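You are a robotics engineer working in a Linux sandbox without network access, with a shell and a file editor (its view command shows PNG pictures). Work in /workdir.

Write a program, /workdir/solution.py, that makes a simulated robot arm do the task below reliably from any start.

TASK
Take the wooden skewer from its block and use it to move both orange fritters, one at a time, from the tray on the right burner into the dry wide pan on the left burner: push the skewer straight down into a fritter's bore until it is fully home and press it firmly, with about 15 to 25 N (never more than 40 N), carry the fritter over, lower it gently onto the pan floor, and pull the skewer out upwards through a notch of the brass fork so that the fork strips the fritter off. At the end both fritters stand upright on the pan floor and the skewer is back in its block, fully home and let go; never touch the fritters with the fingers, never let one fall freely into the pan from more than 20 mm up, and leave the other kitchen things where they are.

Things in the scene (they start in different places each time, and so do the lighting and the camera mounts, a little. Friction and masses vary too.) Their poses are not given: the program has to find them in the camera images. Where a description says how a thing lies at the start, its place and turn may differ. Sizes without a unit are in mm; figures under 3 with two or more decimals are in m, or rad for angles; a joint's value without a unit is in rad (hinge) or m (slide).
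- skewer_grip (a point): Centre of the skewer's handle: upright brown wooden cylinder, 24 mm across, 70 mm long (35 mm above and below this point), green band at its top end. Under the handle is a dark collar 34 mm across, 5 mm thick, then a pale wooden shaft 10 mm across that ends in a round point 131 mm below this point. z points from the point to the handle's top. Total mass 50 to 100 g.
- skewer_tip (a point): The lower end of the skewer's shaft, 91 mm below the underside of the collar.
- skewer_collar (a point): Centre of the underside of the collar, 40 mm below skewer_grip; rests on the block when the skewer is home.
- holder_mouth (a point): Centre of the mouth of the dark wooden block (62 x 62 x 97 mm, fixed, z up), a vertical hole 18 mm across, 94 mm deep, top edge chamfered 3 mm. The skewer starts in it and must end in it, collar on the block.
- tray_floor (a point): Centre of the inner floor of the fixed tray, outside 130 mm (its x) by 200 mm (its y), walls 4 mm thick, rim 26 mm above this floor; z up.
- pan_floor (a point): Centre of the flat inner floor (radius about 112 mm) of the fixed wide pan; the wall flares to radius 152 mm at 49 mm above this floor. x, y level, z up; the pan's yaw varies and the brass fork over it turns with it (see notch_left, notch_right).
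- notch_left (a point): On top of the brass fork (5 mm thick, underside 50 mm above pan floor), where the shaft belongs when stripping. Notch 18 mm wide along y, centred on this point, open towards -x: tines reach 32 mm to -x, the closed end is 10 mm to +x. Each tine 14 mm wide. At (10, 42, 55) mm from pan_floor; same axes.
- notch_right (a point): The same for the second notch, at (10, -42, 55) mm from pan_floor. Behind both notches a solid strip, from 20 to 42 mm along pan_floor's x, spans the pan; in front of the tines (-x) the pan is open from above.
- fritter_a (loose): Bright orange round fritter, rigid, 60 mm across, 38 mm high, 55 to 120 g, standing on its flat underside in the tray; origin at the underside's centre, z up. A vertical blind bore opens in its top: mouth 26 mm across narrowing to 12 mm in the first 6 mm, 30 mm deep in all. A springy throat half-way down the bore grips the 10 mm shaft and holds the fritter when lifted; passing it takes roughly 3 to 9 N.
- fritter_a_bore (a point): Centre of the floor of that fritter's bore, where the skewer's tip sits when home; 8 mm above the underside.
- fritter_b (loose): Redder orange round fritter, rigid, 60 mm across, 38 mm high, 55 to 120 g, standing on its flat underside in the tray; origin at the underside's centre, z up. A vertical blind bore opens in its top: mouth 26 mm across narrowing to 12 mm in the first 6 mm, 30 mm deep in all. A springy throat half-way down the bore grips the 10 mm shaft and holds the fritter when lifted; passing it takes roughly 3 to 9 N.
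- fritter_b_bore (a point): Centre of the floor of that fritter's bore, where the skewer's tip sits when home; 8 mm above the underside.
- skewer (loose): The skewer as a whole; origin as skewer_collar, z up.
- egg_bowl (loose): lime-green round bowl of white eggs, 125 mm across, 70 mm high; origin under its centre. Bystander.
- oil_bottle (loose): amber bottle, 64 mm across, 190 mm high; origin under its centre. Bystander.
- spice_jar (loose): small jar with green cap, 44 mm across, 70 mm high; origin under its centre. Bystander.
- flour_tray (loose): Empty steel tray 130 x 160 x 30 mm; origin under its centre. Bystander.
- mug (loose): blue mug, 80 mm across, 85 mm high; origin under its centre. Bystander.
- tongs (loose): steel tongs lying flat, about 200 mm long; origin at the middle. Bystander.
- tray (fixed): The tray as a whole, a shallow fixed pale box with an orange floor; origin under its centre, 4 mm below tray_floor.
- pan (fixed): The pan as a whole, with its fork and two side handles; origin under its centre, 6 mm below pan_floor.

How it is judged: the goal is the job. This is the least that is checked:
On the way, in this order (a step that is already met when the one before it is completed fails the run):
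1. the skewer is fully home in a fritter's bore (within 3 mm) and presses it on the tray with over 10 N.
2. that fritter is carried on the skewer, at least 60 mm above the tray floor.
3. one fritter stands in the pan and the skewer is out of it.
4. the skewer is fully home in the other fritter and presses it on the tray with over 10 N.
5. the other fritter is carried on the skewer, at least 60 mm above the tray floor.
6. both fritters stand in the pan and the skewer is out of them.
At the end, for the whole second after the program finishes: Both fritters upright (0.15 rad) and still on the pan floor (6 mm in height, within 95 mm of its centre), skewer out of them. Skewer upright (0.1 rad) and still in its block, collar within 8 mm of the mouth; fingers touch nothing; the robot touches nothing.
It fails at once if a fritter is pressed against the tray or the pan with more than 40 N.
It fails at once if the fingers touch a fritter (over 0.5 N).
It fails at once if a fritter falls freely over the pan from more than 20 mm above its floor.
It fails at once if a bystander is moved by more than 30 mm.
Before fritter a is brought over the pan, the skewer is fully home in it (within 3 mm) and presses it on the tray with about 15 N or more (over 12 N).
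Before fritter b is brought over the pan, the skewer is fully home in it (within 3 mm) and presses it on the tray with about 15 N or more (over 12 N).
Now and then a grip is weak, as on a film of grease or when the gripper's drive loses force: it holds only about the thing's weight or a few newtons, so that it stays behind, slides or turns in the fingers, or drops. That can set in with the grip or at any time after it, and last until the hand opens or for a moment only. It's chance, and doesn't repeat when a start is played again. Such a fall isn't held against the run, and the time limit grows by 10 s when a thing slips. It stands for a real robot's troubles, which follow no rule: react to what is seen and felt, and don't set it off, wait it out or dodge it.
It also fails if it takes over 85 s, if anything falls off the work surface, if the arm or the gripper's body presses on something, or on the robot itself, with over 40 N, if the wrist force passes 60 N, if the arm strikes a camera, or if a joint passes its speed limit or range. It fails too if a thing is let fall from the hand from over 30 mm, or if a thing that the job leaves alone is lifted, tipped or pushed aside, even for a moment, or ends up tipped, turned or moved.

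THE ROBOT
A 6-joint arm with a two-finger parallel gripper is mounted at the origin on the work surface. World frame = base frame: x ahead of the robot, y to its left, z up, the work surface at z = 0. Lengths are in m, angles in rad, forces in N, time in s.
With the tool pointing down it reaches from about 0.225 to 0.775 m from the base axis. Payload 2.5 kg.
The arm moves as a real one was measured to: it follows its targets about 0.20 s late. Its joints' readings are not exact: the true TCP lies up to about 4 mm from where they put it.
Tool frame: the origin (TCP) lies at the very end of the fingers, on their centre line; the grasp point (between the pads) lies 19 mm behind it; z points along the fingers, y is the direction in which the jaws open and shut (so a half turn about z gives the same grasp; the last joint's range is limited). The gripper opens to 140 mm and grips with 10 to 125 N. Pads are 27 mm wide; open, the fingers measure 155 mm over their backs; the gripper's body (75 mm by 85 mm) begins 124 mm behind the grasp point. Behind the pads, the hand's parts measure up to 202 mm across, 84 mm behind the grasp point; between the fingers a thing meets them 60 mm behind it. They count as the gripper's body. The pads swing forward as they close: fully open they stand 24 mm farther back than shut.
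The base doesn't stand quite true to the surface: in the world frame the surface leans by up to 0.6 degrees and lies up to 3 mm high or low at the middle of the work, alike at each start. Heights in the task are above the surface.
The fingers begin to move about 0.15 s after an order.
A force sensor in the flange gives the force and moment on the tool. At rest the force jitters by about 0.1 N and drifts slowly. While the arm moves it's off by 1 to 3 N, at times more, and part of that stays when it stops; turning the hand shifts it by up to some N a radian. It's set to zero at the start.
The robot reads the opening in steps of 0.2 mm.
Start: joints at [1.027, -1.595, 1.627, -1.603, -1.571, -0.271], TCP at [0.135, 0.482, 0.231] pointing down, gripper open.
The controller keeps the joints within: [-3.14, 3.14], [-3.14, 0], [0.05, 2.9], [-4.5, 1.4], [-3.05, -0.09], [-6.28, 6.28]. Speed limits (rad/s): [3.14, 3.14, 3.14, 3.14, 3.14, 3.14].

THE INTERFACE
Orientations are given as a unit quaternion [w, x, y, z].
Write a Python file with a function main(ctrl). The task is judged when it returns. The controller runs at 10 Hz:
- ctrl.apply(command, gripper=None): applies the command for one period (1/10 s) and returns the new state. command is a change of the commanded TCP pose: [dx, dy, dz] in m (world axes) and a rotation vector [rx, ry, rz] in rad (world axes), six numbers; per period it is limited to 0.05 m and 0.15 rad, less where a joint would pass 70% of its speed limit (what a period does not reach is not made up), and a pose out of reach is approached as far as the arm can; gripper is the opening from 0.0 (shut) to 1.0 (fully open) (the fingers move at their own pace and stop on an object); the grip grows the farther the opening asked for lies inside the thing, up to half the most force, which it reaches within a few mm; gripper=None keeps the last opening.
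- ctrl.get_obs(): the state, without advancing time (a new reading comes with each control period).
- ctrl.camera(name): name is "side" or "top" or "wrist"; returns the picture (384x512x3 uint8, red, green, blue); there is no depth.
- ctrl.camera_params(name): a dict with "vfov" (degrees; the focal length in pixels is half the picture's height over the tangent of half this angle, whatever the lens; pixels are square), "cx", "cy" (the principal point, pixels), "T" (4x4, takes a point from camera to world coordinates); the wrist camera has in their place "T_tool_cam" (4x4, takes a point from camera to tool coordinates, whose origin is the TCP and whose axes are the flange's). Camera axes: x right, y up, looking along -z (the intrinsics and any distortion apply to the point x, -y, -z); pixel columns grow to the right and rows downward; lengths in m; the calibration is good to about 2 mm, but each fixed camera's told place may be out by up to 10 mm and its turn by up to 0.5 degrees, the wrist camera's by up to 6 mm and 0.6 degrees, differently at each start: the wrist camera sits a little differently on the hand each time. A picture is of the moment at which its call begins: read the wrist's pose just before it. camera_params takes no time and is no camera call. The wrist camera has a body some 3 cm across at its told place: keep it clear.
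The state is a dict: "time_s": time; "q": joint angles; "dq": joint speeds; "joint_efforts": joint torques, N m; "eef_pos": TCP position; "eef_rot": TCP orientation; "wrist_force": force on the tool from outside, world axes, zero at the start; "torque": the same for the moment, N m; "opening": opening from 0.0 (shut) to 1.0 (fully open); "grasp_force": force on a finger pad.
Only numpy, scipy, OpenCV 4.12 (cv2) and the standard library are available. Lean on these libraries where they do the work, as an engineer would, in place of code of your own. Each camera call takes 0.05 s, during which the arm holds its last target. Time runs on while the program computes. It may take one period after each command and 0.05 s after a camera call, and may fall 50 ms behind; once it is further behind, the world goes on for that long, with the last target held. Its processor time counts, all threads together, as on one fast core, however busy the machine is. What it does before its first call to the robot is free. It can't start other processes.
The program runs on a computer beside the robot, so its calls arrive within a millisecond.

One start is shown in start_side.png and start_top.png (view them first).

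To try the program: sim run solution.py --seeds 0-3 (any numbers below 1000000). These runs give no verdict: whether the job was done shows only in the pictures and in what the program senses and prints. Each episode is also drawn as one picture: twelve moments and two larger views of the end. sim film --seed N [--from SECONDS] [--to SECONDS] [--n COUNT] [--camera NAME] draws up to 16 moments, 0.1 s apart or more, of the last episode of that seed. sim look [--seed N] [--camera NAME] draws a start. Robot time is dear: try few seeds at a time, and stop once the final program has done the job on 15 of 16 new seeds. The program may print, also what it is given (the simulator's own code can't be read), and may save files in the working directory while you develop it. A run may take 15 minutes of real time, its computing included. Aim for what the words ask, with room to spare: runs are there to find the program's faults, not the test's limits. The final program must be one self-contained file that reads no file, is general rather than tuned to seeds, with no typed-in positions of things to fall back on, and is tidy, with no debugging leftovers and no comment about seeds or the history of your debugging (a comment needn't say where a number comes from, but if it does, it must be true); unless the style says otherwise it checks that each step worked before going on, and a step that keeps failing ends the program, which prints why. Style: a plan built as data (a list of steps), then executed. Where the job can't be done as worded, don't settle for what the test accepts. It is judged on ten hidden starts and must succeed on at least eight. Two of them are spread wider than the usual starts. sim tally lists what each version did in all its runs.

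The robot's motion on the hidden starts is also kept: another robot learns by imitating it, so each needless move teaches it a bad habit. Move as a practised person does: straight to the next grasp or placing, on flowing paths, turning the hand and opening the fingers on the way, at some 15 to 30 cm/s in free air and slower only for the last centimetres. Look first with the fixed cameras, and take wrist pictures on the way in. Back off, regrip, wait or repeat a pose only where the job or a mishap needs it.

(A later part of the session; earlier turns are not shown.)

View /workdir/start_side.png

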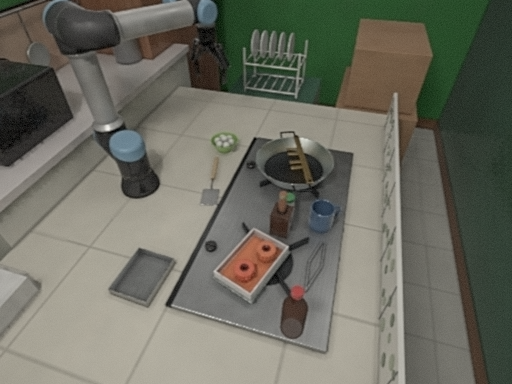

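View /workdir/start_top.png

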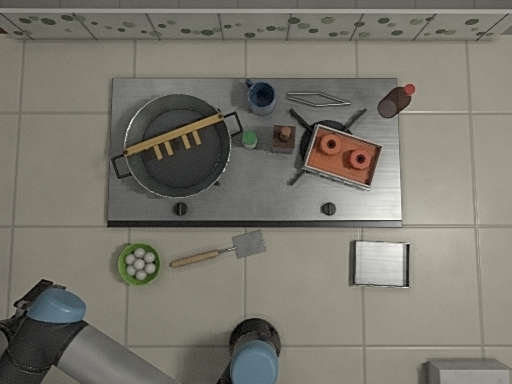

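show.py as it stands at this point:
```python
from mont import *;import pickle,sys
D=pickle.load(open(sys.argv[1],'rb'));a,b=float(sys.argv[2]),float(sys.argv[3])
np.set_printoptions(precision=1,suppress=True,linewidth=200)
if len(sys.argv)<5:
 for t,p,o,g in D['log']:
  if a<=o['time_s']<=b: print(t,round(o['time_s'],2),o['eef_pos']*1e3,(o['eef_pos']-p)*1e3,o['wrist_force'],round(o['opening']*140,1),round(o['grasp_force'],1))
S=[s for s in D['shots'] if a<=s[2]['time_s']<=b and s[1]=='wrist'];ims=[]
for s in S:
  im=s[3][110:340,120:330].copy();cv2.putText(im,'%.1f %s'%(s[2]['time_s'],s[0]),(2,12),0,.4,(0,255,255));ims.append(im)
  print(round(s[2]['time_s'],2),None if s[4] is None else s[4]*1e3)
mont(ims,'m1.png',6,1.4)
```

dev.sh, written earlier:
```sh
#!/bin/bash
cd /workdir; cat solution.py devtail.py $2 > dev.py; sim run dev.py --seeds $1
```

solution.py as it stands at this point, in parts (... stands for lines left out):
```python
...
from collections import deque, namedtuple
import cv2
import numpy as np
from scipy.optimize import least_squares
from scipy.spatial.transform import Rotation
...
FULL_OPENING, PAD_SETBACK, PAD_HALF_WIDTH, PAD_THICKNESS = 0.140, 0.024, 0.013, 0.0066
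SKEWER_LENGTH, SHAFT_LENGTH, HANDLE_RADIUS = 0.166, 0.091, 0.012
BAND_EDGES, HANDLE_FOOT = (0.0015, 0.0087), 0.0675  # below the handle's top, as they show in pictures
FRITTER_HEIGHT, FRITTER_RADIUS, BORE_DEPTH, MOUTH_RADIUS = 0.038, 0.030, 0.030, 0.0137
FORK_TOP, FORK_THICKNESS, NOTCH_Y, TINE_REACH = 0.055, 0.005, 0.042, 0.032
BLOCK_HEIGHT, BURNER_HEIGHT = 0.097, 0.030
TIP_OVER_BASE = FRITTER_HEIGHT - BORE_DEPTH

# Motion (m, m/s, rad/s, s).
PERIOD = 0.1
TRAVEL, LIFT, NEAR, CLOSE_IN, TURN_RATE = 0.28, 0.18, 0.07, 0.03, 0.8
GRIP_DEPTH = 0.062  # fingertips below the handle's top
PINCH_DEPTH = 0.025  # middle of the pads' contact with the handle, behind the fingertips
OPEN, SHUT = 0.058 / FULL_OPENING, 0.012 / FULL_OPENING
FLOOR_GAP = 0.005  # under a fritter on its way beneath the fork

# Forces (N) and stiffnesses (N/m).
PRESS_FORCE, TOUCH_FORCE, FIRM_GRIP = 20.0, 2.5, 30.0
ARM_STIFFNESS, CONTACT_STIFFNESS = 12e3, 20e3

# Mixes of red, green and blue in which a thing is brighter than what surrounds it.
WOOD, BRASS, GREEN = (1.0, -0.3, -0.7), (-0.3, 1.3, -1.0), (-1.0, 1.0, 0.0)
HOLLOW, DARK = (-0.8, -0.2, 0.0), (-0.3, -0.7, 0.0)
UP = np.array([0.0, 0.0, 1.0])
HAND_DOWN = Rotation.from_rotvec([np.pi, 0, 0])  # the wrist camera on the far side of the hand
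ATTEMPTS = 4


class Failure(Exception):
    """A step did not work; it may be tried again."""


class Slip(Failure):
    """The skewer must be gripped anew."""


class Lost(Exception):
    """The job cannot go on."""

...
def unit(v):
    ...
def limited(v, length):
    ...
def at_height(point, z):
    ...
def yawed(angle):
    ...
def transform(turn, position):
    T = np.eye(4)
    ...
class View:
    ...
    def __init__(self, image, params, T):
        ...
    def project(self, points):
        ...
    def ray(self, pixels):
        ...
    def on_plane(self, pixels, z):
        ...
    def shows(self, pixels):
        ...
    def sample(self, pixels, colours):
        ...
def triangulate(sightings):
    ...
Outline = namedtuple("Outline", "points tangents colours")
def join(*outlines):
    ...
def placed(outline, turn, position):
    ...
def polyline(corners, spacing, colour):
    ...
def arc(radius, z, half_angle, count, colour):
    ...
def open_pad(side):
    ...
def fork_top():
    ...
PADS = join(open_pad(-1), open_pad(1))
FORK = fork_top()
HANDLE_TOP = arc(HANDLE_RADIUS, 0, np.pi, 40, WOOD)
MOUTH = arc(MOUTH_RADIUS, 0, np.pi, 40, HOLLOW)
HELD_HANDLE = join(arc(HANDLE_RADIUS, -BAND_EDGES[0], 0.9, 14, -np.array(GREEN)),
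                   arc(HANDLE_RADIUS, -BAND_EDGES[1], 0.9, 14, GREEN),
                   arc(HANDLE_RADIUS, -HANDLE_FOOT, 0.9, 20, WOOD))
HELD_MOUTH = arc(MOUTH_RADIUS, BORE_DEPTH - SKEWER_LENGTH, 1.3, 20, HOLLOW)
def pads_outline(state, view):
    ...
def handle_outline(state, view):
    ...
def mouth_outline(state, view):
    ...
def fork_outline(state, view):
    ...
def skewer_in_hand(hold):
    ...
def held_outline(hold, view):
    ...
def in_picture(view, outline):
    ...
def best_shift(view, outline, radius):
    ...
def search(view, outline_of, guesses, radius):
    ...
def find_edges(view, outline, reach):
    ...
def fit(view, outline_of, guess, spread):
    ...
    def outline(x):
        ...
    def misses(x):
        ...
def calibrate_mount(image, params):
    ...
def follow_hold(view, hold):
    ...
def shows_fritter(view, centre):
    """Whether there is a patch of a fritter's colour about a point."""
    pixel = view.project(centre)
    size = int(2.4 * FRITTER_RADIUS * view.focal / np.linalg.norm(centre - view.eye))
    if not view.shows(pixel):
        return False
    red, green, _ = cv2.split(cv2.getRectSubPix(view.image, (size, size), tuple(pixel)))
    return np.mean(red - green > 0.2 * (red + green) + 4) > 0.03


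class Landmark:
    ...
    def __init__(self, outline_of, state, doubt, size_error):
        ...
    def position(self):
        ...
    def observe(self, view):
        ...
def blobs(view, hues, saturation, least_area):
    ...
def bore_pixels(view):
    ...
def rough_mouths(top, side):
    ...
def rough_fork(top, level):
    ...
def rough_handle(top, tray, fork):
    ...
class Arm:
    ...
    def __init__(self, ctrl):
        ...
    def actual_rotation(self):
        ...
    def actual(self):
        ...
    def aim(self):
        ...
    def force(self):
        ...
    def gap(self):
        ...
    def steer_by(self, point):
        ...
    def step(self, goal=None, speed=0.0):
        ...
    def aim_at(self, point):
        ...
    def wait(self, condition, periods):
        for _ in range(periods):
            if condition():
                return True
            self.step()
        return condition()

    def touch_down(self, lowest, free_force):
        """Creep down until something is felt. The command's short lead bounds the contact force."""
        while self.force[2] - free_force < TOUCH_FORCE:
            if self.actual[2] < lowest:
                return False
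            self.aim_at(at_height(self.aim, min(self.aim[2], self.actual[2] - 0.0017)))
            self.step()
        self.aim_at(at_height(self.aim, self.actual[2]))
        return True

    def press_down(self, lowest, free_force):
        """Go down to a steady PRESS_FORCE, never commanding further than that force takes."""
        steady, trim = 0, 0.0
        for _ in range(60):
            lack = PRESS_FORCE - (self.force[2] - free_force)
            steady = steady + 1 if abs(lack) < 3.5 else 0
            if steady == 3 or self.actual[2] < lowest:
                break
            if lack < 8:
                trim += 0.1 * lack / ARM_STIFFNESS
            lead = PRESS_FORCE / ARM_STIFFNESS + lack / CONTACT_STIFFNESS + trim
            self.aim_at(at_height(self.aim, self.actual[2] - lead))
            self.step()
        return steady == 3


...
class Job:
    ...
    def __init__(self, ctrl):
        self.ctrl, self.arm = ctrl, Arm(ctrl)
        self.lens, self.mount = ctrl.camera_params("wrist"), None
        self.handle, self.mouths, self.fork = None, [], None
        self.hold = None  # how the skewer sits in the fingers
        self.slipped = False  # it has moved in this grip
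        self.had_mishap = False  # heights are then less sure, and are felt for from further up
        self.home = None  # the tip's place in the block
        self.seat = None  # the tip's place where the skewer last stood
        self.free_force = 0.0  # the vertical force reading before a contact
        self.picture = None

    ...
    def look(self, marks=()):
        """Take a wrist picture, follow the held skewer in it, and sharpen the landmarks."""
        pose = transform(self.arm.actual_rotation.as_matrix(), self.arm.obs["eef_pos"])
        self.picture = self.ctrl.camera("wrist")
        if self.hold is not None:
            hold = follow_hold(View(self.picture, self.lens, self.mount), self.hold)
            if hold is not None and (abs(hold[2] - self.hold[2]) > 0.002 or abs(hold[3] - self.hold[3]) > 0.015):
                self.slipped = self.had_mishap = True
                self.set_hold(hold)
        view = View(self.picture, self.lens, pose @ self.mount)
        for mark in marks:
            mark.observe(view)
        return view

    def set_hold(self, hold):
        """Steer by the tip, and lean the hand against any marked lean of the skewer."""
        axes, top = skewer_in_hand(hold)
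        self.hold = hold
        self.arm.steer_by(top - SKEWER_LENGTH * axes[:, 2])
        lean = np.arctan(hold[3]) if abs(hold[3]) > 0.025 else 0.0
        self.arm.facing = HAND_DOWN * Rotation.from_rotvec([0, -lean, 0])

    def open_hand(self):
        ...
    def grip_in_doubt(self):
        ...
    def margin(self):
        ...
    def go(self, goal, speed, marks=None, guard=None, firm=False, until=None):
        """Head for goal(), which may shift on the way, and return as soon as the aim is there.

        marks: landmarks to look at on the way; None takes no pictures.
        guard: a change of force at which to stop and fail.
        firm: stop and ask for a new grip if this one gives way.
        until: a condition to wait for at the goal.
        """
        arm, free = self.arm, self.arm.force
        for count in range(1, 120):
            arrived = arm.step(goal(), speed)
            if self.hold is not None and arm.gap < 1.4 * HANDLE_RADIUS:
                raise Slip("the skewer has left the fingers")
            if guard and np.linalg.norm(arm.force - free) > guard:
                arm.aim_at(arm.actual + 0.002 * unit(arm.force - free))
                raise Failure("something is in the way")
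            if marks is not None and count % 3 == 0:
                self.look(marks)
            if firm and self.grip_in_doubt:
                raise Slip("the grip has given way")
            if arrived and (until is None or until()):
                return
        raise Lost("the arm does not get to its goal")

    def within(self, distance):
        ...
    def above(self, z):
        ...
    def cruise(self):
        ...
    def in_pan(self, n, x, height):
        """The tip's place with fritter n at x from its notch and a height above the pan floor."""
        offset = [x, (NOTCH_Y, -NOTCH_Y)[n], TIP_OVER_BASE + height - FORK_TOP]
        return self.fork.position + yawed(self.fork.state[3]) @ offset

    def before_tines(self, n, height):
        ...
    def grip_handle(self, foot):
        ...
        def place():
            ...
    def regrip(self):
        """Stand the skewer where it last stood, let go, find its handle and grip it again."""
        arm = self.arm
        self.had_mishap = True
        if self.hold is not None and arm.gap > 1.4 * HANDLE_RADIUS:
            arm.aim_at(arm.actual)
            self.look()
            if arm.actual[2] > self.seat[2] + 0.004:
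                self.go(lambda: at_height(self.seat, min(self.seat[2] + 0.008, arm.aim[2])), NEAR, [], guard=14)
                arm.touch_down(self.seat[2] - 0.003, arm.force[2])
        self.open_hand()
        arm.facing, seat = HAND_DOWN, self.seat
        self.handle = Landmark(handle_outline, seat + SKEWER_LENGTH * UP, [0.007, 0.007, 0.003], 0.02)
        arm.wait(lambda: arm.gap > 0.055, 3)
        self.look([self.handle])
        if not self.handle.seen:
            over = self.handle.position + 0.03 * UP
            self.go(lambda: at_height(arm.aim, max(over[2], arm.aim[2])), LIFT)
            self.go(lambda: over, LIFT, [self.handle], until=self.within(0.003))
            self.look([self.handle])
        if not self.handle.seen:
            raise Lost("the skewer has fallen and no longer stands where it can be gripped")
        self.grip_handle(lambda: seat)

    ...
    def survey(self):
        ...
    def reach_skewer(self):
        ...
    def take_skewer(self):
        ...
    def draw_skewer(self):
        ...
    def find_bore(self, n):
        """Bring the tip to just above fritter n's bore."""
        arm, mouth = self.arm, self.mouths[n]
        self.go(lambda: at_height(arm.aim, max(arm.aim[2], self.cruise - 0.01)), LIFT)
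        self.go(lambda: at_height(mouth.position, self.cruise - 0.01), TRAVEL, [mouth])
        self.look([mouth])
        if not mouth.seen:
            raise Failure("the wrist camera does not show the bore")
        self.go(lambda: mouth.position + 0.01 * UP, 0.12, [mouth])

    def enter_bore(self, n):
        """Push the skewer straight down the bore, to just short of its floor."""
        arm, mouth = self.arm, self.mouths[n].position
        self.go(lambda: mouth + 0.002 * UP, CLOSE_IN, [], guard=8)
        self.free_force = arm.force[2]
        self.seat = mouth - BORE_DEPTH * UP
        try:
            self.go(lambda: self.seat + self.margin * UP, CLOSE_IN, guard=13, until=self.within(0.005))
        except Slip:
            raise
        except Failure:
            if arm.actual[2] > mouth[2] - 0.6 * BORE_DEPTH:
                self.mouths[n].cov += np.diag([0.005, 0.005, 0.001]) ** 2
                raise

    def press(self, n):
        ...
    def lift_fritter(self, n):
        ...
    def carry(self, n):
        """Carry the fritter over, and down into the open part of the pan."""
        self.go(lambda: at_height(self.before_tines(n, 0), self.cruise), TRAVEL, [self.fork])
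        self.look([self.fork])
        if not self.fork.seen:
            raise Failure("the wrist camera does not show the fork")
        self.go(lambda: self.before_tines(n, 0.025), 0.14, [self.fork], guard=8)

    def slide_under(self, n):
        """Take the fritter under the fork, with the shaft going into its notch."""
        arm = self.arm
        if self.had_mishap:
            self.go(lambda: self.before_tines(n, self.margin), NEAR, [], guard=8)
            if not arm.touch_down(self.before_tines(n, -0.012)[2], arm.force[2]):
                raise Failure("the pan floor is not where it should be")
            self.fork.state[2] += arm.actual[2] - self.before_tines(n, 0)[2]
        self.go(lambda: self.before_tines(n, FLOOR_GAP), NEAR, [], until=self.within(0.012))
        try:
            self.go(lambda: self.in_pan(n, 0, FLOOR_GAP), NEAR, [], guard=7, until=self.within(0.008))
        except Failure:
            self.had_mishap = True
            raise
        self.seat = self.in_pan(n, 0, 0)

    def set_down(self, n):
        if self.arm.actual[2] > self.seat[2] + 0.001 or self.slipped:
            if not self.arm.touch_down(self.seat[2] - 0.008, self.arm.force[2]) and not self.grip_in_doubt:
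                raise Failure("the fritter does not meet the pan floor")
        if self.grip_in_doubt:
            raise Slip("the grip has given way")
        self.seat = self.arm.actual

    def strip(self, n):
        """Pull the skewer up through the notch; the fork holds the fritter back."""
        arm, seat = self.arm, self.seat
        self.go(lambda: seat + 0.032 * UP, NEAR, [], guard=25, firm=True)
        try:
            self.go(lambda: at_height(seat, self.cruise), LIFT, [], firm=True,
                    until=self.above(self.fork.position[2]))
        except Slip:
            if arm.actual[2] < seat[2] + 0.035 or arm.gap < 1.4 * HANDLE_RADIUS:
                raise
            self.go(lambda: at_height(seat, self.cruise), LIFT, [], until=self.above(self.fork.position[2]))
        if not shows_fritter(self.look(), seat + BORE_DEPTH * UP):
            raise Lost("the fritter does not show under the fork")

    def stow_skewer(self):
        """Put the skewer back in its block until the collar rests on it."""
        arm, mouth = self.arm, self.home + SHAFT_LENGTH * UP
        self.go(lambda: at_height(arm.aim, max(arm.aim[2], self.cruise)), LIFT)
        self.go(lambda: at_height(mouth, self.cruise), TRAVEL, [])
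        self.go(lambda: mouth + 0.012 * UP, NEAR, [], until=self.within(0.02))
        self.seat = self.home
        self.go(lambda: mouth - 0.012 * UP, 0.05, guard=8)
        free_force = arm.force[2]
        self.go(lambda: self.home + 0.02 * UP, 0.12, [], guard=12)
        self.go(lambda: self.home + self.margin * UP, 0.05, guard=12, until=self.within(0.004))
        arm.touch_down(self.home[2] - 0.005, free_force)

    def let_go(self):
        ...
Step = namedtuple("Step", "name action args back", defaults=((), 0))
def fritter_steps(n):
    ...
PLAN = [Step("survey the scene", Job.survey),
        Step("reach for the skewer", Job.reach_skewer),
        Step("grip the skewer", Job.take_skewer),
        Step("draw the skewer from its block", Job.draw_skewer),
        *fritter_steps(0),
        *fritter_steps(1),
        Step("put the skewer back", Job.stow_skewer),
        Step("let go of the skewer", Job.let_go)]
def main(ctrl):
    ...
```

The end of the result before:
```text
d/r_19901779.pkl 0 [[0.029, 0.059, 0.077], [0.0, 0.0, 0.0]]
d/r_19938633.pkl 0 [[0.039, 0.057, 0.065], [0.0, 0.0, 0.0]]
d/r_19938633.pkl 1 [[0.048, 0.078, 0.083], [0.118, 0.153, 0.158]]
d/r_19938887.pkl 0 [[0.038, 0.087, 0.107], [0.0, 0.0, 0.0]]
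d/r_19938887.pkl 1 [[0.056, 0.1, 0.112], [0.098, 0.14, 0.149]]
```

```bash
cd /workdir; cat > ed.py <<'E'
def edit(*pairs,fn='solution.py'):
    s=open(fn).read()
    for a,b in pairs:
        assert s.count(a)==1,(s.count(a),a)
        s=s.replace(a,b)
    open(fn,'w').write(s)
def between(a,b,new,fn='solution.py'):
    s=open(fn).read();i=s.index(a);j=s.index(b,i)
    open(fn,'w').write(s[:i]+new+s[j:])
E
python3 - <<'E'
from ed import *
edit(('''    red, green, _ = cv2.split(cv2.getRectSubPix(view.image, (size, size), tuple(pixel)))
    return np.mean(red - green > 0.2 * (red + green) + 4) > 0.03''','''    red, green, blue = cv2.split(cv2.getRectSubPix(view.image, (size, size), tuple(pixel)))
    return np.mean(red - green > np.maximum(0.15 * (red + green), 1.5 * (green - blue)).clip(10)) > 0.012'''),
('''class Slip(Failure):''','''class Blocked(Failure):
    """A move met an unexpected force."""


class Slip(Failure):'''),
('raise Failure("something is in the way")','raise Blocked("something is in the way")'),
('''        except Slip:
            raise
        except Failure:
''','''        except Blocked:
'''),
('FLOOR_GAP = 0.005','FLOOR_GAP = 0.003'),
('def touch_down(self, lowest, free_force):','def touch_down(self, lowest, free_force, lead=0.0024):'),
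('self.actual[2] - 0.0017','self.actual[2] - lead'),
('arm.touch_down(self.home[2] - 0.005, free_force)','arm.touch_down(self.home[2] - 0.005, free_force, lead=0.0015)'),
('''        self.picture = None
''','''        self.floor = None  # the tip's height with a fritter on the pan floor, as felt with this hold
        self.picture, self.picture_time = None, None
'''),
('''        self.picture = self.ctrl.camera("wrist")
''','''        if self.picture_time != self.arm.obs["time_s"]:
            self.picture, self.picture_time = self.ctrl.camera("wrist"), self.arm.obs["time_s"]
'''),
('''        self.hold = hold
        self.arm.steer''','''        self.hold, self.floor = hold, None
        self.arm.steer'''),
('''        self.look([mouth])
        if not mouth.seen:''','''        if not self.found(mouth):'''),
('''        self.look([self.fork])
        if not self.fork.seen:''','''        if not self.found(self.fork):'''),
('''        if not self.handle.seen:
            self.arm.wait(self.within(0.003), 8)
            self.look([self.handle])
        if not self.handle.seen:
            raise Failure''','''        if not self.found(self.handle):
            raise Failure'''),
('''            self.go(lambda: over, LIFT, [self.handle], until=self.within(0.003))
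            self.look([self.handle])
        if not self.handle.seen:''','''            self.go(lambda: over, LIFT, [self.handle])
        if not self.found(self.handle):'''),
('''    def set_hold(self''','''    def found(self, mark):
        """Whether a landmark has been seen, if need be after coming to rest for one more look."""
        if not mark.seen:
            self.arm.wait(self.within(0.002), 8)
            self.look([mark])
            mark.cov = mark.cov * (1 if mark.seen else 2)
        return mark.seen

    def set_hold(self'''),
('''        offset = [x, (NOTCH_Y, -NOTCH_Y)[n], TIP_OVER_BASE + height - FORK_TOP]
        return self.fork.position + yawed(self.fork.state[3]) @ offset
''','''        floor = self.fork.position[2] - FORK_TOP + TIP_OVER_BASE if self.floor is None else self.floor
        offset = yawed(self.fork.state[3]) @ [x, (NOTCH_Y, -NOTCH_Y)[n], 0]
        return at_height(self.fork.position + offset, floor + height)
'''))
between('    def slide_under','    def set_down','''    def slide_under(self, n):
        """Lower the fritter to the pan floor and skim it under the fork, the shaft into its notch."""
        arm = self.arm
        if self.floor is None:
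            self.go(lambda: self.before_tines(n, self.margin), NEAR, [], guard=8, until=self.within(0.008))
            if not arm.touch_down(self.before_tines(n, -0.012)[2], arm.force[2]):
                raise Failure("the pan floor is not where it should be")
            self.floor = arm.actual[2]
        start, end = self.before_tines(n, FLOOR_GAP), self.in_pan(n, 0, FLOOR_GAP)
        self.go(lambda: start, NEAR, until=self.within(0.01))
        try:
            self.go(lambda: end, NEAR, [], guard=12, until=self.within(0.008))
        except Blocked:
            self.had_mishap, self.floor = True, None
            self.go(lambda: start, NEAR)
            self.go(lambda: start + 0.02 * UP, NEAR, [self.fork], until=self.within(0.002))
            raise
        self.seat = end - FLOOR_GAP * UP

''')
E
./dev.sh 7-12
```

```text
seed 7: ran (35.75 s)
  peaks (forces smoothed over 0.04 s; joint_speed as a share of its limit): {'wrist_N': 20.69, 'joint_speed': 0.24}
  printed:
    34.4 Done: both fritters are in the pan and the skewer is back in its block.
    survey@0.0(0) reach_skewer@2.5(4) take_skewer@4.2(6) hold[  0.2  -0.2 -61.7  -6.3   2.9] draw_skewer@5.2(6) find_bore0@6.5(2) enter_bore0@8.1(3) press0@9.1(19) dz-0.6 F20.8 lift_fritter0@9.8(23) carry0@12.5(2) slide_under0@15.2(8) set_down0@15.7(4) dz-0.1 strip0@16.7(7) find_bore1@19.6(2) enter_bore1@21.1(3) press1@22.1(17) dz-1.1 F19.8 lift_fritter1@22.9(22) carry1@25.6(2) slide_under1@27.6(1) set_down1@28.0(7) dz0.1 strip1@29.0(9) stow_skewer@33.1(6) dz0.0 let_go@34.4(6)
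    d/r_20142517.pkl
seed 8: ran (36.35 s)
  peaks (forces smoothed over 0.04 s; joint_speed as a share of its limit): {'wrist_N': 19.85, 'joint_speed': 0.22}
  printed:
    35.0 Done: both fritters are in the pan and the skewer is back in its block.
    survey@0.0(0) reach_skewer@2.5(9) take_skewer@4.2(7) hold[ -0.7  -0.5 -61.8  -0.    4.1] draw_skewer@5.1(6) find_bore0@6.7(2) enter_bore0@8.2(3) press0@9.4(18) dz-2.5 F20.1 lift_fritter0@10.2(23) carry0@12.8(1) slide_under0@15.8(8) set_down0@16.2(3) dz-0.2 strip0@17.2(5) find_bore1@20.2(2) enter_bore1@21.8(3) press1@23.0(18) dz-2.6 F20.2 lift_fritter1@23.7(23) carry1@26.5(2) slide_under1@28.4(2) set_down1@28.9(6) dz-0.1 strip1@29.9(8) stow_skewer@33.7(8) dz-0.0 let_go@35.0(8)
    d/r_20191281.pkl
seed 9: ran (42.1 s, 0.05 s of it while the program computed)
  peaks (forces smoothed over 0.04 s; joint_speed as a share of its limit): {'wrist_N': 21.48, 'joint_speed': 0.22}
  printed:
    16.6 Trying again to take the first fritter under the fork: something is in the way.
    40.8 Done: both fritters are in the pan and the skewer is back in its block.
    survey@0.0(0) reach_skewer@2.5(4) take_skewer@4.2(3) hold[ -3.   -0.5 -61.8   6.7   1.9] draw_skewer@5.2(5) find_bore0@6.7(2) enter_bore0@8.2(2) press0@9.6(21) dz-4.4 F21.7 lift_fritter0@10.3(25) carry0@12.8(2) slide_under0@16.6(12) slide_under0@20.2(10) set_down0@20.7(3) dz-0.1 strip0@21.7(5) find_bore1@24.5(2) enter_bore1@25.9(1) press1@27.9(20) dz-4.3 F19.8 lift_fritter1@28.7(23) carry1@31.1(2) slide_under1@33.0(1) set_down1@33.5(5) dz0.0 strip1@34.5(7) stow_skewer@39.5(13) dz-0.0 let_go@40.8(13)
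    d/r_20210186.pkl
seed 10: ran (36.22 s, 0.07 s of it while the program computed)
  peaks (forces smoothed over 0.04 s; joint_speed as a share of its limit): {'wrist_N': 20.71, 'joint_speed': 0.23}
  printed:
    34.9 Done: both fritters are in the pan and the skewer is back in its block.
    survey@0.0(0) reach_skewer@2.8(3) take_skewer@4.3(8) hold[ -0.6  -0.4 -61.7   2.1  -1.2] draw_skewer@5.3(6) find_bore0@6.7(2) enter_bore0@8.3(3) press0@9.4(18) dz-1.7 F20.7 lift_fritter0@10.1(23) carry0@12.8(2) slide_under0@15.8(7) set_down0@16.3(4) dz-0.1 strip0@17.3(6) find_bore1@20.2(2) enter_bore1@21.7(3) press1@22.7(17) dz-0.7 F19.5 lift_fritter1@23.4(22) carry1@26.2(2) slide_under1@28.1(1) set_down1@28.6(6) dz0.2 strip1@29.6(9) stow_skewer@33.6(5) dz0.1 let_go@34.9(6)
    d/r_20146424.pkl
seed 11: ran (35.62 s, 0.12 s of it while the program computed)
  peaks (forces smoothed over 0.04 s; joint_speed as a share of its limit): {'wrist_N': 21.0, 'joint_speed': 0.21}
  printed:
    34.2 Done: both fritters are in the pan and the skewer is back in its block.
    survey@0.0(0) reach_skewer@3.0(4) take_skewer@4.6(3) hold[ -0.9  -0.4 -61.8  -0.6   7.1] draw_skewer@5.5(5) find_bore0@6.9(2) enter_bore0@8.4(2) press0@9.2(19) dz0.5 F20.7 lift_fritter0@9.9(24) carry0@12.6(2) slide_under0@15.4(10) set_down0@15.9(7) dz0.0 strip0@16.9(9) find_bore1@19.8(2) enter_bore1@21.3(3) press1@22.3(19) dz-1.7 F21.1 lift_fritter1@23.0(24) carry1@25.8(2) slide_under1@27.7(1) set_down1@28.2(9) dz0.2 strip1@29.2(11) stow_skewer@32.9(6) dz-0.0 let_go@34.2(5)
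    d/r_20289769.pkl
seed 12: ran (36.6 s, 0.05 s of it while the program computed)
  peaks (forces smoothed over 0.04 s; joint_speed as a share of its limit): {'wrist_N': 20.7, 'joint_speed': 0.22}
  printed:
    35.2 Done: both fritters are in the pan and the skewer is back in its block.
    survey@0.0(0) reach_skewer@2.8(3) take_skewer@4.3(8) hold[ -0.7  -0.4 -61.7   2.4  -1.7] draw_skewer@5.2(7) find_bore0@6.7(2) enter_bore0@8.2(3) press0@9.3(18) dz-2.3 F20.4 lift_fritter0@10.1(24) carry0@12.8(3) slide_under0@15.9(8) set_down0@16.4(5) dz-0.2 strip0@17.4(8) find_bore1@20.4(2) enter_bore1@22.0(3) press1@23.0(18) dz-1.0 F20.7 lift_fritter1@23.7(23) carry1@26.6(2) slide_under1@28.5(1) set_down1@28.9(7) dz0.2 strip1@29.9(9) stow_skewer@34.0(8) dz0.1 let_go@35.2(8)
    d/r_20268261.pkl
seed 7 drawn, picture: /workdir/pics/film_14_7.png
seed 8 drawn, picture: /workdir/pics/film_14_8.png
seed 9 drawn, picture: /workdir/pics/film_14_9.png
seed 10 drawn, picture: /workdir/pics/film_14_10.png
seed 11 drawn, picture: /workdir/pics/film_14_11.png
seed 12 drawn, picture: /workdir/pics/film_14_12.png
6 run
```

```bash
cd /workdir; python3 show.py d/r_20210186.pkl 14.3 17.3; cp m1.png m2.png; python3 show.py d/r_20210186.pkl 2 8.3 x
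```

View /workdir/m2.png

View /workdir/m1.png

```text
slide_under0 14.35 [538.5 244.2 160.6] [-0.   0.   1.5] [-3.3 -2.7 -1.9] 22.7 60.8
slide_under0 14.45 [538.7 244.2 160.1] [0.1 0.  1.9] [-4.8 -3.5  6.5] 22.7 61.4
slide_under0 14.55 [538.8 244.2 159.9] [ 0.3  0.  -1.2] [-5.6 -3.6  9.7] 22.7 61.7
slide_under0 14.65 [538.7 244.3 160.2] [-2.2 -0.4 -1.9] [-4.7 -3.5 -0.1] 22.7 61.3
slide_under0 14.75 [539.7 244.5 161. ] [-5.6 -1.2 -2.1] [-4.  -3.1 -1.6] 22.7 61.1
slide_under0 14.85 [542.7 245.2 162. ] [-9.5 -2.2 -1. ] [-4.  -2.9 -1.4] 22.7 61.1
slide_under0 15.0 [549.3 246.7 162.8] [-9.7 -2.2 -0.3] [-3.7 -2.5 -1.4] 22.7 61.1
slide_under0 15.1 [554.3 247.9 162.9] [-11.5  -2.6  -0.2] [-3.9 -2.2 -2.1] 22.7 61.1
slide_under0 15.2 [560.4 249.3 162.9] [-12.3  -2.8  -0.1] [-4.3 -2.7 -1.7] 22.7 61.1
slide_under0 15.35 [569.1 251.3 163. ] [-10.4  -2.4  -0.1] [-4.  -2.7 -2.2] 22.7 61.1
slide_under0 15.45 [573.6 252.3 162.9] [6.5 1.4 1.8] [-2.3 -2.2 -2. ] 22.7 61.1
slide_under0 15.55 [571.4 251.8 161.9] [8.9 2.  0.5] [-3.3 -2.6 -2.1] 22.7 61.1
slide_under0 15.65 [566.6 250.8 161.5] [10.9  2.5 -0.4] [-3.4 -2.6 -1.5] 22.7 61.1
slide_under0 15.75 [560.9 249.5 161.6] [11.9  2.8 -0.7] [-3.4 -2.6 -1.5] 22.7 61.1
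slide_under0 15.85 [554.5 248.  162. ] [11.3  2.7 -0.8] [-3.5 -2.6 -1.5] 22.7 61.1
slide_under0 15.95 [548.5 246.6 162.5] [ 8.7  2.1 -2.9] [-3.8 -2.6 -2.1] 22.7 61.1
slide_under0 16.05 [543.6 245.5 163.9] [ 5.1  1.3 -6.2] [-4.1 -3.  -1.9] 22.7 61.1
slide_under0 16.15 [540.7 244.7 167.1] [ 2.2  0.6 -9.6] [-4.  -2.7 -2.5] 22.7 61.1
slide_under0 16.3 [539.1 244.3 173.7] [ 0.5  0.2 -7.4] [-3.8 -2.4 -2.3] 22.7 61.1
slide_under0 16.4 [538.7 244.3 177.4] [ 0.2  0.1 -5.6] [-3.4 -2.6 -1.8] 22.7 61.1
slide_under0 16.5 [538.6 244.2 180.4] [ 0.1  0.  -2.7] [-3.6 -2.8 -2. ] 22.7 61.1
slide_under0 16.65 [538.5 244.2 182.3] [-0.   0.  -0.7] [-3.4 -2.9 -2.4] 22.7 61.1
slide_under0 16.75 [538.6 244.2 182.6] [0.1 0.1 1.8] [-3.8 -2.7 -2.2] 22.7 61.1
slide_under0 16.85 [538.5 244.1 181.6] [0.1 0.3 4.2] [-3.4 -3.  -1.8] 22.7 61.1
slide_under0 16.95 [538.4 244.  179.5] [0.2 0.4 5.4] [-3.9 -2.6 -1.8] 22.7 61.1
slide_under0 17.1 [538.2 243.7 175.7] [0.  0.2 2.6] [-3.7 -2.8 -1.8] 22.7 61.1
slide_under0 17.2 [538.1 243.6 174.1] [-0.1  0.1  1. ] [-3.6 -2.7 -1.9] 22.7 61.1
slide_under0 17.3 [538.1 243.6 173.3] [-0.1  0.   1.6] [-3.5 -3.1 -1.6] 22.7 61.1
14.85 [ -3.   -0.5 -61.8   6.7   1.9]
15.2 [ -3.   -0.5 -61.8   6.7   1.9]
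16.15 [ -3.   -0.5 -61.8   6.7   1.9]
16.5 [ -3.   -0.5 -61.8   6.7   1.9]
16.95 [ -3.   -0.5 -61.8   6.7   1.9]
2.2 None
2.55 None
2.9 None
4.25 None
4.6 [ -3.   -0.5 -61.8   6.7   1.9]
4.95 [ -3.   -0.5 -61.8   6.7   1.9]
5.6 [ -3.   -0.5 -61.8   6.7   1.9]
5.95 [ -3.   -0.5 -61.8   6.7   1.9]
6.5 [ -3.   -0.5 -61.8   6.7   1.9]
6.95 [ -3.   -0.5 -61.8   6.7   1.9]
```

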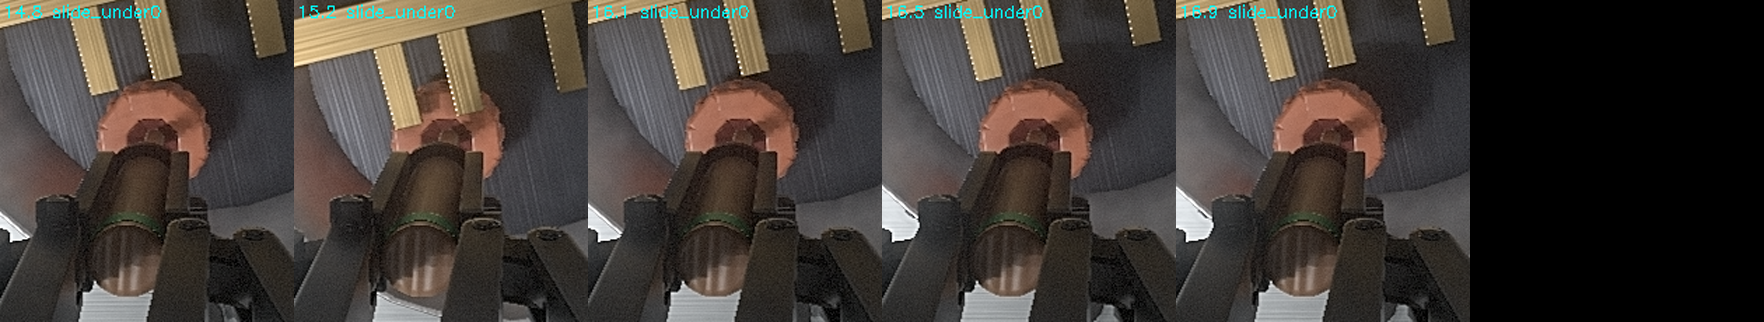

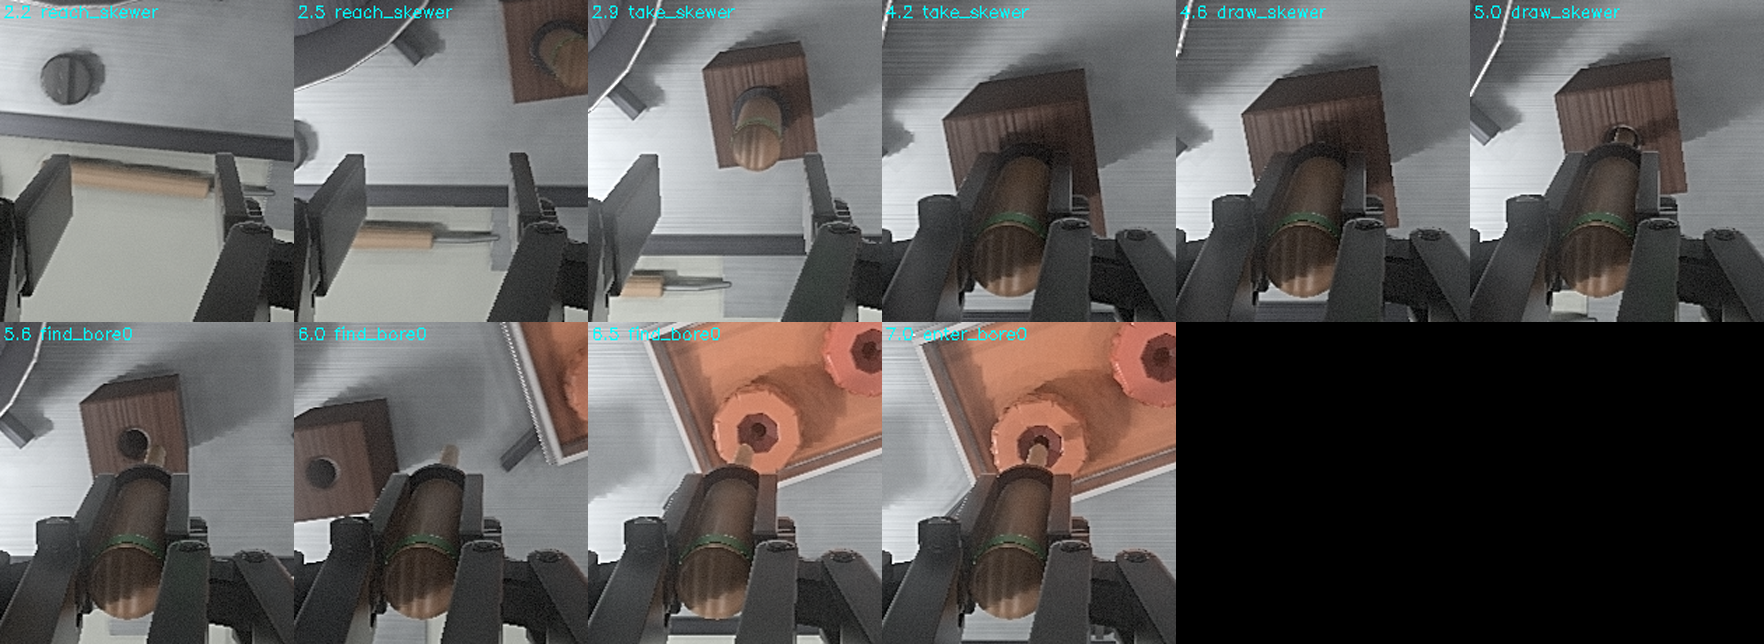

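```bash
cd /workdir; cat > t7.py <<'E'
import pickle,glob,sys
from solution import *
np.set_printoptions(precision=1,suppress=True,linewidth=200)
for fn in sorted(glob.glob('d/r_*'))[3:]:
  D=pickle.load(open(fn,'rb'));print(fn)
  def V(s):
    o=s[2];return View(s[3],D['p']['wrist'],transform(Rotation.from_quat(o['eef_rot'],scalar_first=True).as_matrix(),o['eef_pos'])@D['M'])
  L=[l for l in D['log'] if l[0]=='take_skewer'][-1];top=L[2]['eef_pos']+[0,0,.062]
  T=np.array([l[2]['time_s'] for l in D['log']]);X=np.array([l[2]['eef_pos'] for l in D['log']]);Vel=np.gradient(X,T,axis=0)
  pr=[[l for l in D['log'] if l[0]=='press%d'%n][-1][2]['eef_pos'] for n in(0,1)]
  for name,ol,ref,tags in(('h',handle_outline,top,('reach_skewer','take_skewer','let_go')),('m0',mouth_outline,pr[0]+[0,0,-.104+.031],('reach_skewer','draw_skewer','find_bore0')),('m1',mouth_outline,pr[1]+[0,0,-.104+.031],('find_bore1',))):
   for s in D['shots']:
    if s[0] in tags and s[1]=='wrist':
      v=V(s)
      if v.shows(v.project(ol(ref,v).points)).mean()<.9: continue
      g,_=search(v,ol,[ref],8);st,su=fit(v,ol,g,np.array([.01,.01,.02]))
      if su>.7: print('  ',name,s[0],(st-ref)*1e3,'plane',(v.on_plane(v.project(st),ref[2])-ref)[:2]*1e3,'eye',(v.eye-ref)*100,'v',Vel[np.argmin(abs(T-s[2]['time_s']))]*100,round(su,2))
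   if name=='h' or 1: pass
E
python3 t7.py
```

```text
d/r_20142517.pkl
   h reach_skewer [0.7 2.1 2.2] plane [0.8 1.1] eye [-0.8 12.4 27. ] v [ 12.6 -21.4   0.8] 0.98
   h reach_skewer [ 0.1 -0.  -0.3] plane [0.2 0. ] eye [ 3.4  4.5 27.2] v [ 13.7 -20.6   0.2] 0.82
   h take_skewer [-0.5  0.2 -1.3] plane [-0.1  0.1] eye [ 7.1 -1.1 26.1] v [ 6.  -8.9 -9.4] 0.98
   h take_skewer [ 2.8 -0.5  4.2] plane [0.8 0. ] eye [ 7.7 -2.2 15.9] v [ 0.  -0.   0.1] 0.75
   h let_go [2.3 0.2 3.4] plane [0.7 0.7] eye [ 7.7 -2.2 16.9] v [ 0.1 -0.   9.3] 0.95
   h let_go [0.6 0.5 0.9] plane [0.3 0.6] eye [ 7.8 -2.2 21.5] v [ 0.1 -0.  13.9] 1.0
   h let_go [-0.   0.8 -0.6] plane [0.2 0.7] eye [ 7.7 -2.2 24.3] v [-0.1  0.   3.4] 1.0
   m0 reach_skewer [-0.2  2.4  1. ] plane [-0.1  1.9] eye [-6.6 20.  37.7] v [ 13.7 -20.6   0.2] 1.0
   m0 draw_skewer [-0.3  2.4  2.6] plane [-0.1  1.2] eye [-2.2 13.3 27.4] v [ 0.1 -0.1  9.2] 0.95
   m0 draw_skewer [-0.4  1.9  2. ] plane [-0.3  1.1] eye [-2.2 13.3 32. ] v [ 0.1 -0.1 15.7] 0.98
   m0 find_bore0 [-0.5  1.3  1.2] plane [-0.4  0.9] eye [-1.2 11.9 38.8] v [  8.1 -11.7   0.9] 1.0
   m0 find_bore0 [-0.7  0.5  0.4] plane [-0.7  0.4] eye [ 2.8  5.9 38.6] v [ 13.2 -20.4  -1.2] 1.0
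   m0 find_bore0 [-1.1 -0.2 -0.2] plane [-1.1 -0.2] eye [ 7.3 -1.4 37.3] v [ 4.4 -7.6 -6.8] 1.0
   m1 find_bore1 [0.7 1.8 2.4] plane [0.1 0.6] eye [10.2 19.6 38.3] v [ -2.2 -24.8  -0.5] 1.0
   m1 find_bore1 [-0.2  0.6  0.9] plane [-0.4  0.3] eye [ 9.4 11.2 38.2] v [ -2.6 -24.8  -0.5] 1.0
   m1 find_bore1 [-1.  -0.   0.9] plane [-1.2  0. ] eye [ 8.  -0.8 37.2] v [ -1.7 -12.   -6.4] 1.0
d/r_20146424.pkl
   h reach_skewer [0.6 1.4 1.4] plane [0.7 0.7] eye [-2.6 13.8 28.1] v [ 14.1 -20.4   0.9] 1.0
   h reach_skewer [ 0.1 -1.  -4.7] plane [0.4 0.1] eye [ 2.   6.2 28.2] v [ 14.5 -20.1  -0.5] 0.98
   h take_skewer [-1.1  0.2 -2.9] plane [-0.3  0.1] eye [ 7.4 -1.4 26.4] v [  6.5  -9.4 -10.8] 1.0
   h let_go [0.5 0.4 1.9] plane [-0.4  0.6] eye [ 8.  -2.5 17.4] v [ 0.1 -0.   9.2] 1.0
   h let_go [-0.4  1.1 -0.6] plane [-0.2  1. ] eye [ 8.  -2.5 22. ] v [ 0.1 -0.  13.8] 1.0
   h let_go [-1.   1.5 -2.6] plane [-0.2  1.2] eye [ 8.  -2.5 24.7] v [-0.1  0.   3.4] 1.0
   m0 draw_skewer [-0.   3.   4.1] plane [-0.2  0.9] eye [ 1.7 16.5 32.4] v [ 0.1 -0.  15.7] 1.0
   m0 find_bore0 [0.1 2.6 3.7] plane [-0.1  1.3] eye [ 2.2 14.9 39.2] v [  4.6 -13.5   0.9] 1.0
   m0 find_bore0 [0.2 1.8 4.1] plane [-0.3  0.9] eye [ 4.6  8.  38.9] v [  7.9 -23.1  -1.2] 1.0
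   m0 find_bore0 [-1.   0.7 -0.7] plane [-0.8  0.6] eye [ 7.9 -1.8 37.7] v [ 1.9 -6.1 -6.6] 0.95
   m1 find_bore1 [0.5 1.3 0.3] plane [0.4 1.1] eye [ 9.8 18.3 38.7] v [ -2.4 -24.8  -0.5] 1.0
   m1 find_bore1 [0.2 1.1 1.3] plane [-0.1  0.8] eye [ 9.1  9.9 38.5] v [ -2.  -24.8  -0.5] 1.0
   m1 find_bore1 [-0.9  0.7 -1.2] plane [-0.6  0.7] eye [ 8.1 -1.5 37.6] v [-1.  -9.7 -6.4] 0.95
d/r_20191281.pkl
   h reach_skewer [ 0.9 -1.8 -3.7] plane [ 0.7 -0.4] eye [-1.4 10.2 26.7] v [ 15.2 -19.6   0.4] 1.0
   h reach_skewer [-0.1 -0.7 -3.1] plane [ 0.3 -0.4] eye [ 3.6  2.9 26.8] v [ 15.2 -18.5   0. ] 1.0
   h take_skewer [-1.9  0.6 -5.7] plane [-0.3  0.2] eye [ 7.4 -1.7 25.7] v [ 5.1 -6.1 -9.3] 1.0
   h take_skewer [ 1.6 -0.2  4.1] plane [-0.4  0.4] eye [ 7.8 -2.2 15.9] v [ 0.  -0.   0.1] 0.72
   h let_go [0.2 0.5 1.8] plane [-0.6  0.8] eye [ 7.8 -2.2 17. ] v [ 0.1 -0.   9.3] 0.92
   h let_go [-1.3  0.8 -1.9] plane [-0.6  0.6] eye [ 7.9 -2.2 21.6] v [ 0.1 -0.  13.9] 0.92
   h let_go [-1.9  0.9 -4.8] plane [-0.4  0.5] eye [ 7.8 -2.2 24.4] v [-0.1  0.   3.4] 0.88
   m0 find_bore0 [-0.5  1.9  3.6] plane [-0.3  0.1] eye [-2.5 18.6 38.8] v [  6.3 -12.8   1. ] 0.98
   m0 find_bore0 [-0.4  0.3  1.7] plane [-0.4 -0.3] eye [ 0.8 12.1 38.7] v [ 10.9 -21.8  -0.9] 1.0
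   m0 find_bore0 [-0.8 -0.2  1.1] plane [-1.  -0.4] eye [ 4.5  4.6 38.3] v [ 11.1 -21.9  -1.1] 0.98
   m0 find_bore0 [-0.9 -0.1  3.3] plane [-1.5  0.1] eye [ 7.4 -1.2 37.3] v [ 4.2 -8.9 -6.7] 1.0
   m1 find_bore1 [-0.   0.9  3. ] plane [-0.6 -0.8] eye [ 7.7 21.9 38.3] v [ -0.1 -24.9  -0.4] 1.0
   m1 find_bore1 [-0.3  0.5  2.8] plane [-0.9 -0.5] eye [ 7.7 13.5 38.2] v [  0.2 -24.9  -0.4] 1.0
   m1 find_bore1 [-1.1 -0.2  0.8] plane [-1.3 -0.3] eye [ 7.8  5.1 38.1] v [  0.3 -24.4  -0.5] 1.0
   m1 find_bore1 [-1.6  0.2 -1. ] plane [-1.3  0.2] eye [ 7.8 -1.2 37.2] v [-0.1 -9.3 -6.4] 0.92
d/r_20210186.pkl
   h reach_skewer [-0.1 -0.3 -0.7] plane [-0.1 -0. ] eye [-1.6 12.1 27.2] v [ 15.2 -19.7   0.6] 1.0
   h let_go [-0.3  0.6  5.6] plane [-2.9  1.2] eye [ 7.7 -1.8 16.9] v [ 0.1 -0.   9.3] 0.9
   h let_go [-0.6  0.9  4.9] plane [-2.4  1.4] eye [ 7.7 -1.8 21.5] v [ 0.1 -0.  13.9] 0.75
   m0 draw_skewer [-2.1  5.1  9.6] plane [-2.8 -0.2] eye [ 2.2 17.7 32. ] v [ 0.1 -0.  15.7] 1.0
   m0 find_bore0 [-1.5  2.4  6.5] plane [-2.  -0.3] eye [ 2.6 16.  38.8] v [  3.6 -13.8   0.8] 1.0
   m0 find_bore0 [-1.9  0.3  3.7] plane [-2.3 -0.5] eye [ 4.6  9.  38.5] v [  6.7 -23.4  -1.2] 1.0
   m0 find_bore0 [-2.6  0.5  3.5] plane [-3.3  0.6] eye [ 7.5 -1.1 37.3] v [ 1.8 -6.9 -6.6] 0.88
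   m1 find_bore1 [-1.3  1.4  5.3] plane [-2.3 -0.8] eye [ 7.7 15.6 38.3] v [ -0.7 -24.9  -0.5] 1.0
   m1 find_bore1 [-2.4 -0.   2.3] plane [-2.8 -0.4] eye [ 7.5  7.2 38.1] v [  0.2 -24.8  -0.5] 1.0
   m1 find_bore1 [-2.6  0.4  3.3] plane [-3.3  0.5] eye [ 7.6 -1.  37.2] v [-0.  -7.9 -6.4] 0.88
d/r_20268261.pkl
   h reach_skewer [0.5 1.5 2. ] plane [0.8 0.5] eye [-2.8 13.6 26.5] v [ 14.5 -20.2   0.4] 1.0
   h reach_skewer [ 0.3 -0.8 -3.4] plane [ 0.5 -0. ] eye [ 1.9  6.1 26.7] v [ 14.4 -20.2   0.6] 1.0
   h take_skewer [-2.1  0.6 -6.8] plane [-0.3  0.2] eye [ 7.  -1.2 25.6] v [ 5.5 -8.4 -9.7] 0.98
   h let_go [0.3 0.3 1.4] plane [-0.3  0.5] eye [ 7.5 -2.1 16.7] v [ 0.1 -0.   9.3] 1.0
   h let_go [-0.6  0.8 -1.2] plane [-0.1  0.7] eye [ 7.5 -2.1 21.3] v [ 0.1 -0.  13.8] 0.82
   h let_go [-1.2  1.5 -3.7] plane [-0.   1.1] eye [ 7.5 -2.1 24. ] v [-0.1  0.1  3.4] 0.85
   m0 draw_skewer [-0.4  2.9  3.8] plane [-0.3  0.9] eye [-1.1 17.4 31.7] v [ 0.1 -0.1 15.8] 0.95
   m0 find_bore0 [-0.2  2.6  3.6] plane [-0.2  1.1] eye [-0.5 15.8 38.5] v [  5.7 -13.1   1. ] 1.0
   m0 find_bore0 [-0.   1.8  4.3] plane [-0.3  0.8] eye [ 2.4  9.2 38.3] v [ 10.  -22.2  -1.1] 1.0
   m0 find_bore0 [-0.4  0.8  3.1] plane [-1.   0.9] eye [ 7.1 -1.2 37. ] v [ 3.8 -8.8 -6.8] 1.0
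   m1 find_bore1 [-0.3  1.  -0.8] plane [-0.1  1.4] eye [10.  22.2 38. ] v [ -3.  -24.7  -0.5] 1.0
   m1 find_bore1 [0.1 1.5 2. ] plane [-0.4  0.8] eye [ 9.1 13.9 37.9] v [ -2.6 -24.7  -0.5] 1.0
   m1 find_bore1 [-0.2  1.2  2.5] plane [-0.7  0.9] eye [ 8.3  5.5 37.7] v [ -2.3 -24.5  -0.5] 1.0
   m1 find_bore1 [-0.7  0.8  0.6] plane [-0.8  0.9] eye [ 7.6 -1.  36.9] v [ -1.1 -10.1  -6.4] 0.95
d/r_20289769.pkl
   h reach_skewer [ 1.  -1.  -4.4] plane [0.5 0.4] eye [-2.7  8.9 26.9] v [ 16.7 -18.5   0.4] 0.75
   h reach_skewer [0.9 0.3 5.4] plane [ 0.3 -0.3] eye [ 3.   2.8 27. ] v [ 17.5 -16.7  -0. ] 0.85
   h take_skewer [-1.7  0.4 -5.2] plane [-0.2  0.2] eye [ 7.5 -1.3 25.9] v [ 6.5 -5.6 -9.4] 1.0
   h take_skewer [ 1.5 -0.1  4.4] plane [-0.7  0.4] eye [ 8.1 -1.7 16.3] v [ 0.  -0.   0.1] 0.75
   h let_go [0.3 0.6 2.9] plane [-1.1  0.9] eye [ 8.1 -1.8 17.3] v [ 0.1 -0.   9.3] 0.95
   h let_go [-1.1  0.6  0.6] plane [-1.3  0.7] eye [ 8.2 -1.8 21.9] v [ 0.1 -0.  13.9] 1.0
   h let_go [-1.6  0.5 -1.7] plane [-1.1  0.4] eye [ 8.1 -1.8 24.7] v [-0.1  0.   3.4] 1.0
   m0 draw_skewer [0.7 4.2 4.8] plane [-0.9  1.3] eye [ 9.5 16.8 27.7] v [ 0.1 -0.   9.3] 0.92
   m0 draw_skewer [0.6 3.6 5.2] plane [-1.   0.9] eye [ 9.5 16.8 32.4] v [ 0.1 -0.  15.7] 0.98
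   m0 find_bore0 [-1.4 -1.8 -3.9] plane [-0.5 -0.3] eye [ 9.5 15.1 39.1] v [ -0.5 -14.3   0.7] 1.0
   m0 find_bore0 [ -6.1  -5.9 -22.3] plane [-0.8 -1.3] eye [ 9.1  7.8 38.8] v [ -1.8 -24.3  -1.3] 0.92
   m0 find_bore0 [-2.1  0.1 -3.8] plane [-1.3  0. ] eye [ 8.2 -1.  37.7] v [-1.5 -9.9 -6.7] 0.92
   m1 find_bore1 [ -6.1 -10.3 -18.5] plane [-0.8 -2. ] eye [11.  17.1 38.6] v [ -2.7 -24.7  -0.5] 0.8
   m1 find_bore1 [ -6.3  -6.1 -17.7] plane [-1.6 -2. ] eye [ 9.9  8.8 38.5] v [ -3.7 -24.6  -0.5] 0.88
   m1 find_bore1 [-2.2  0.2 -2.2] plane [-1.7  0.1] eye [ 8.1 -1.5 37.5] v [-1.3 -6.4 -6.3] 0.88
```

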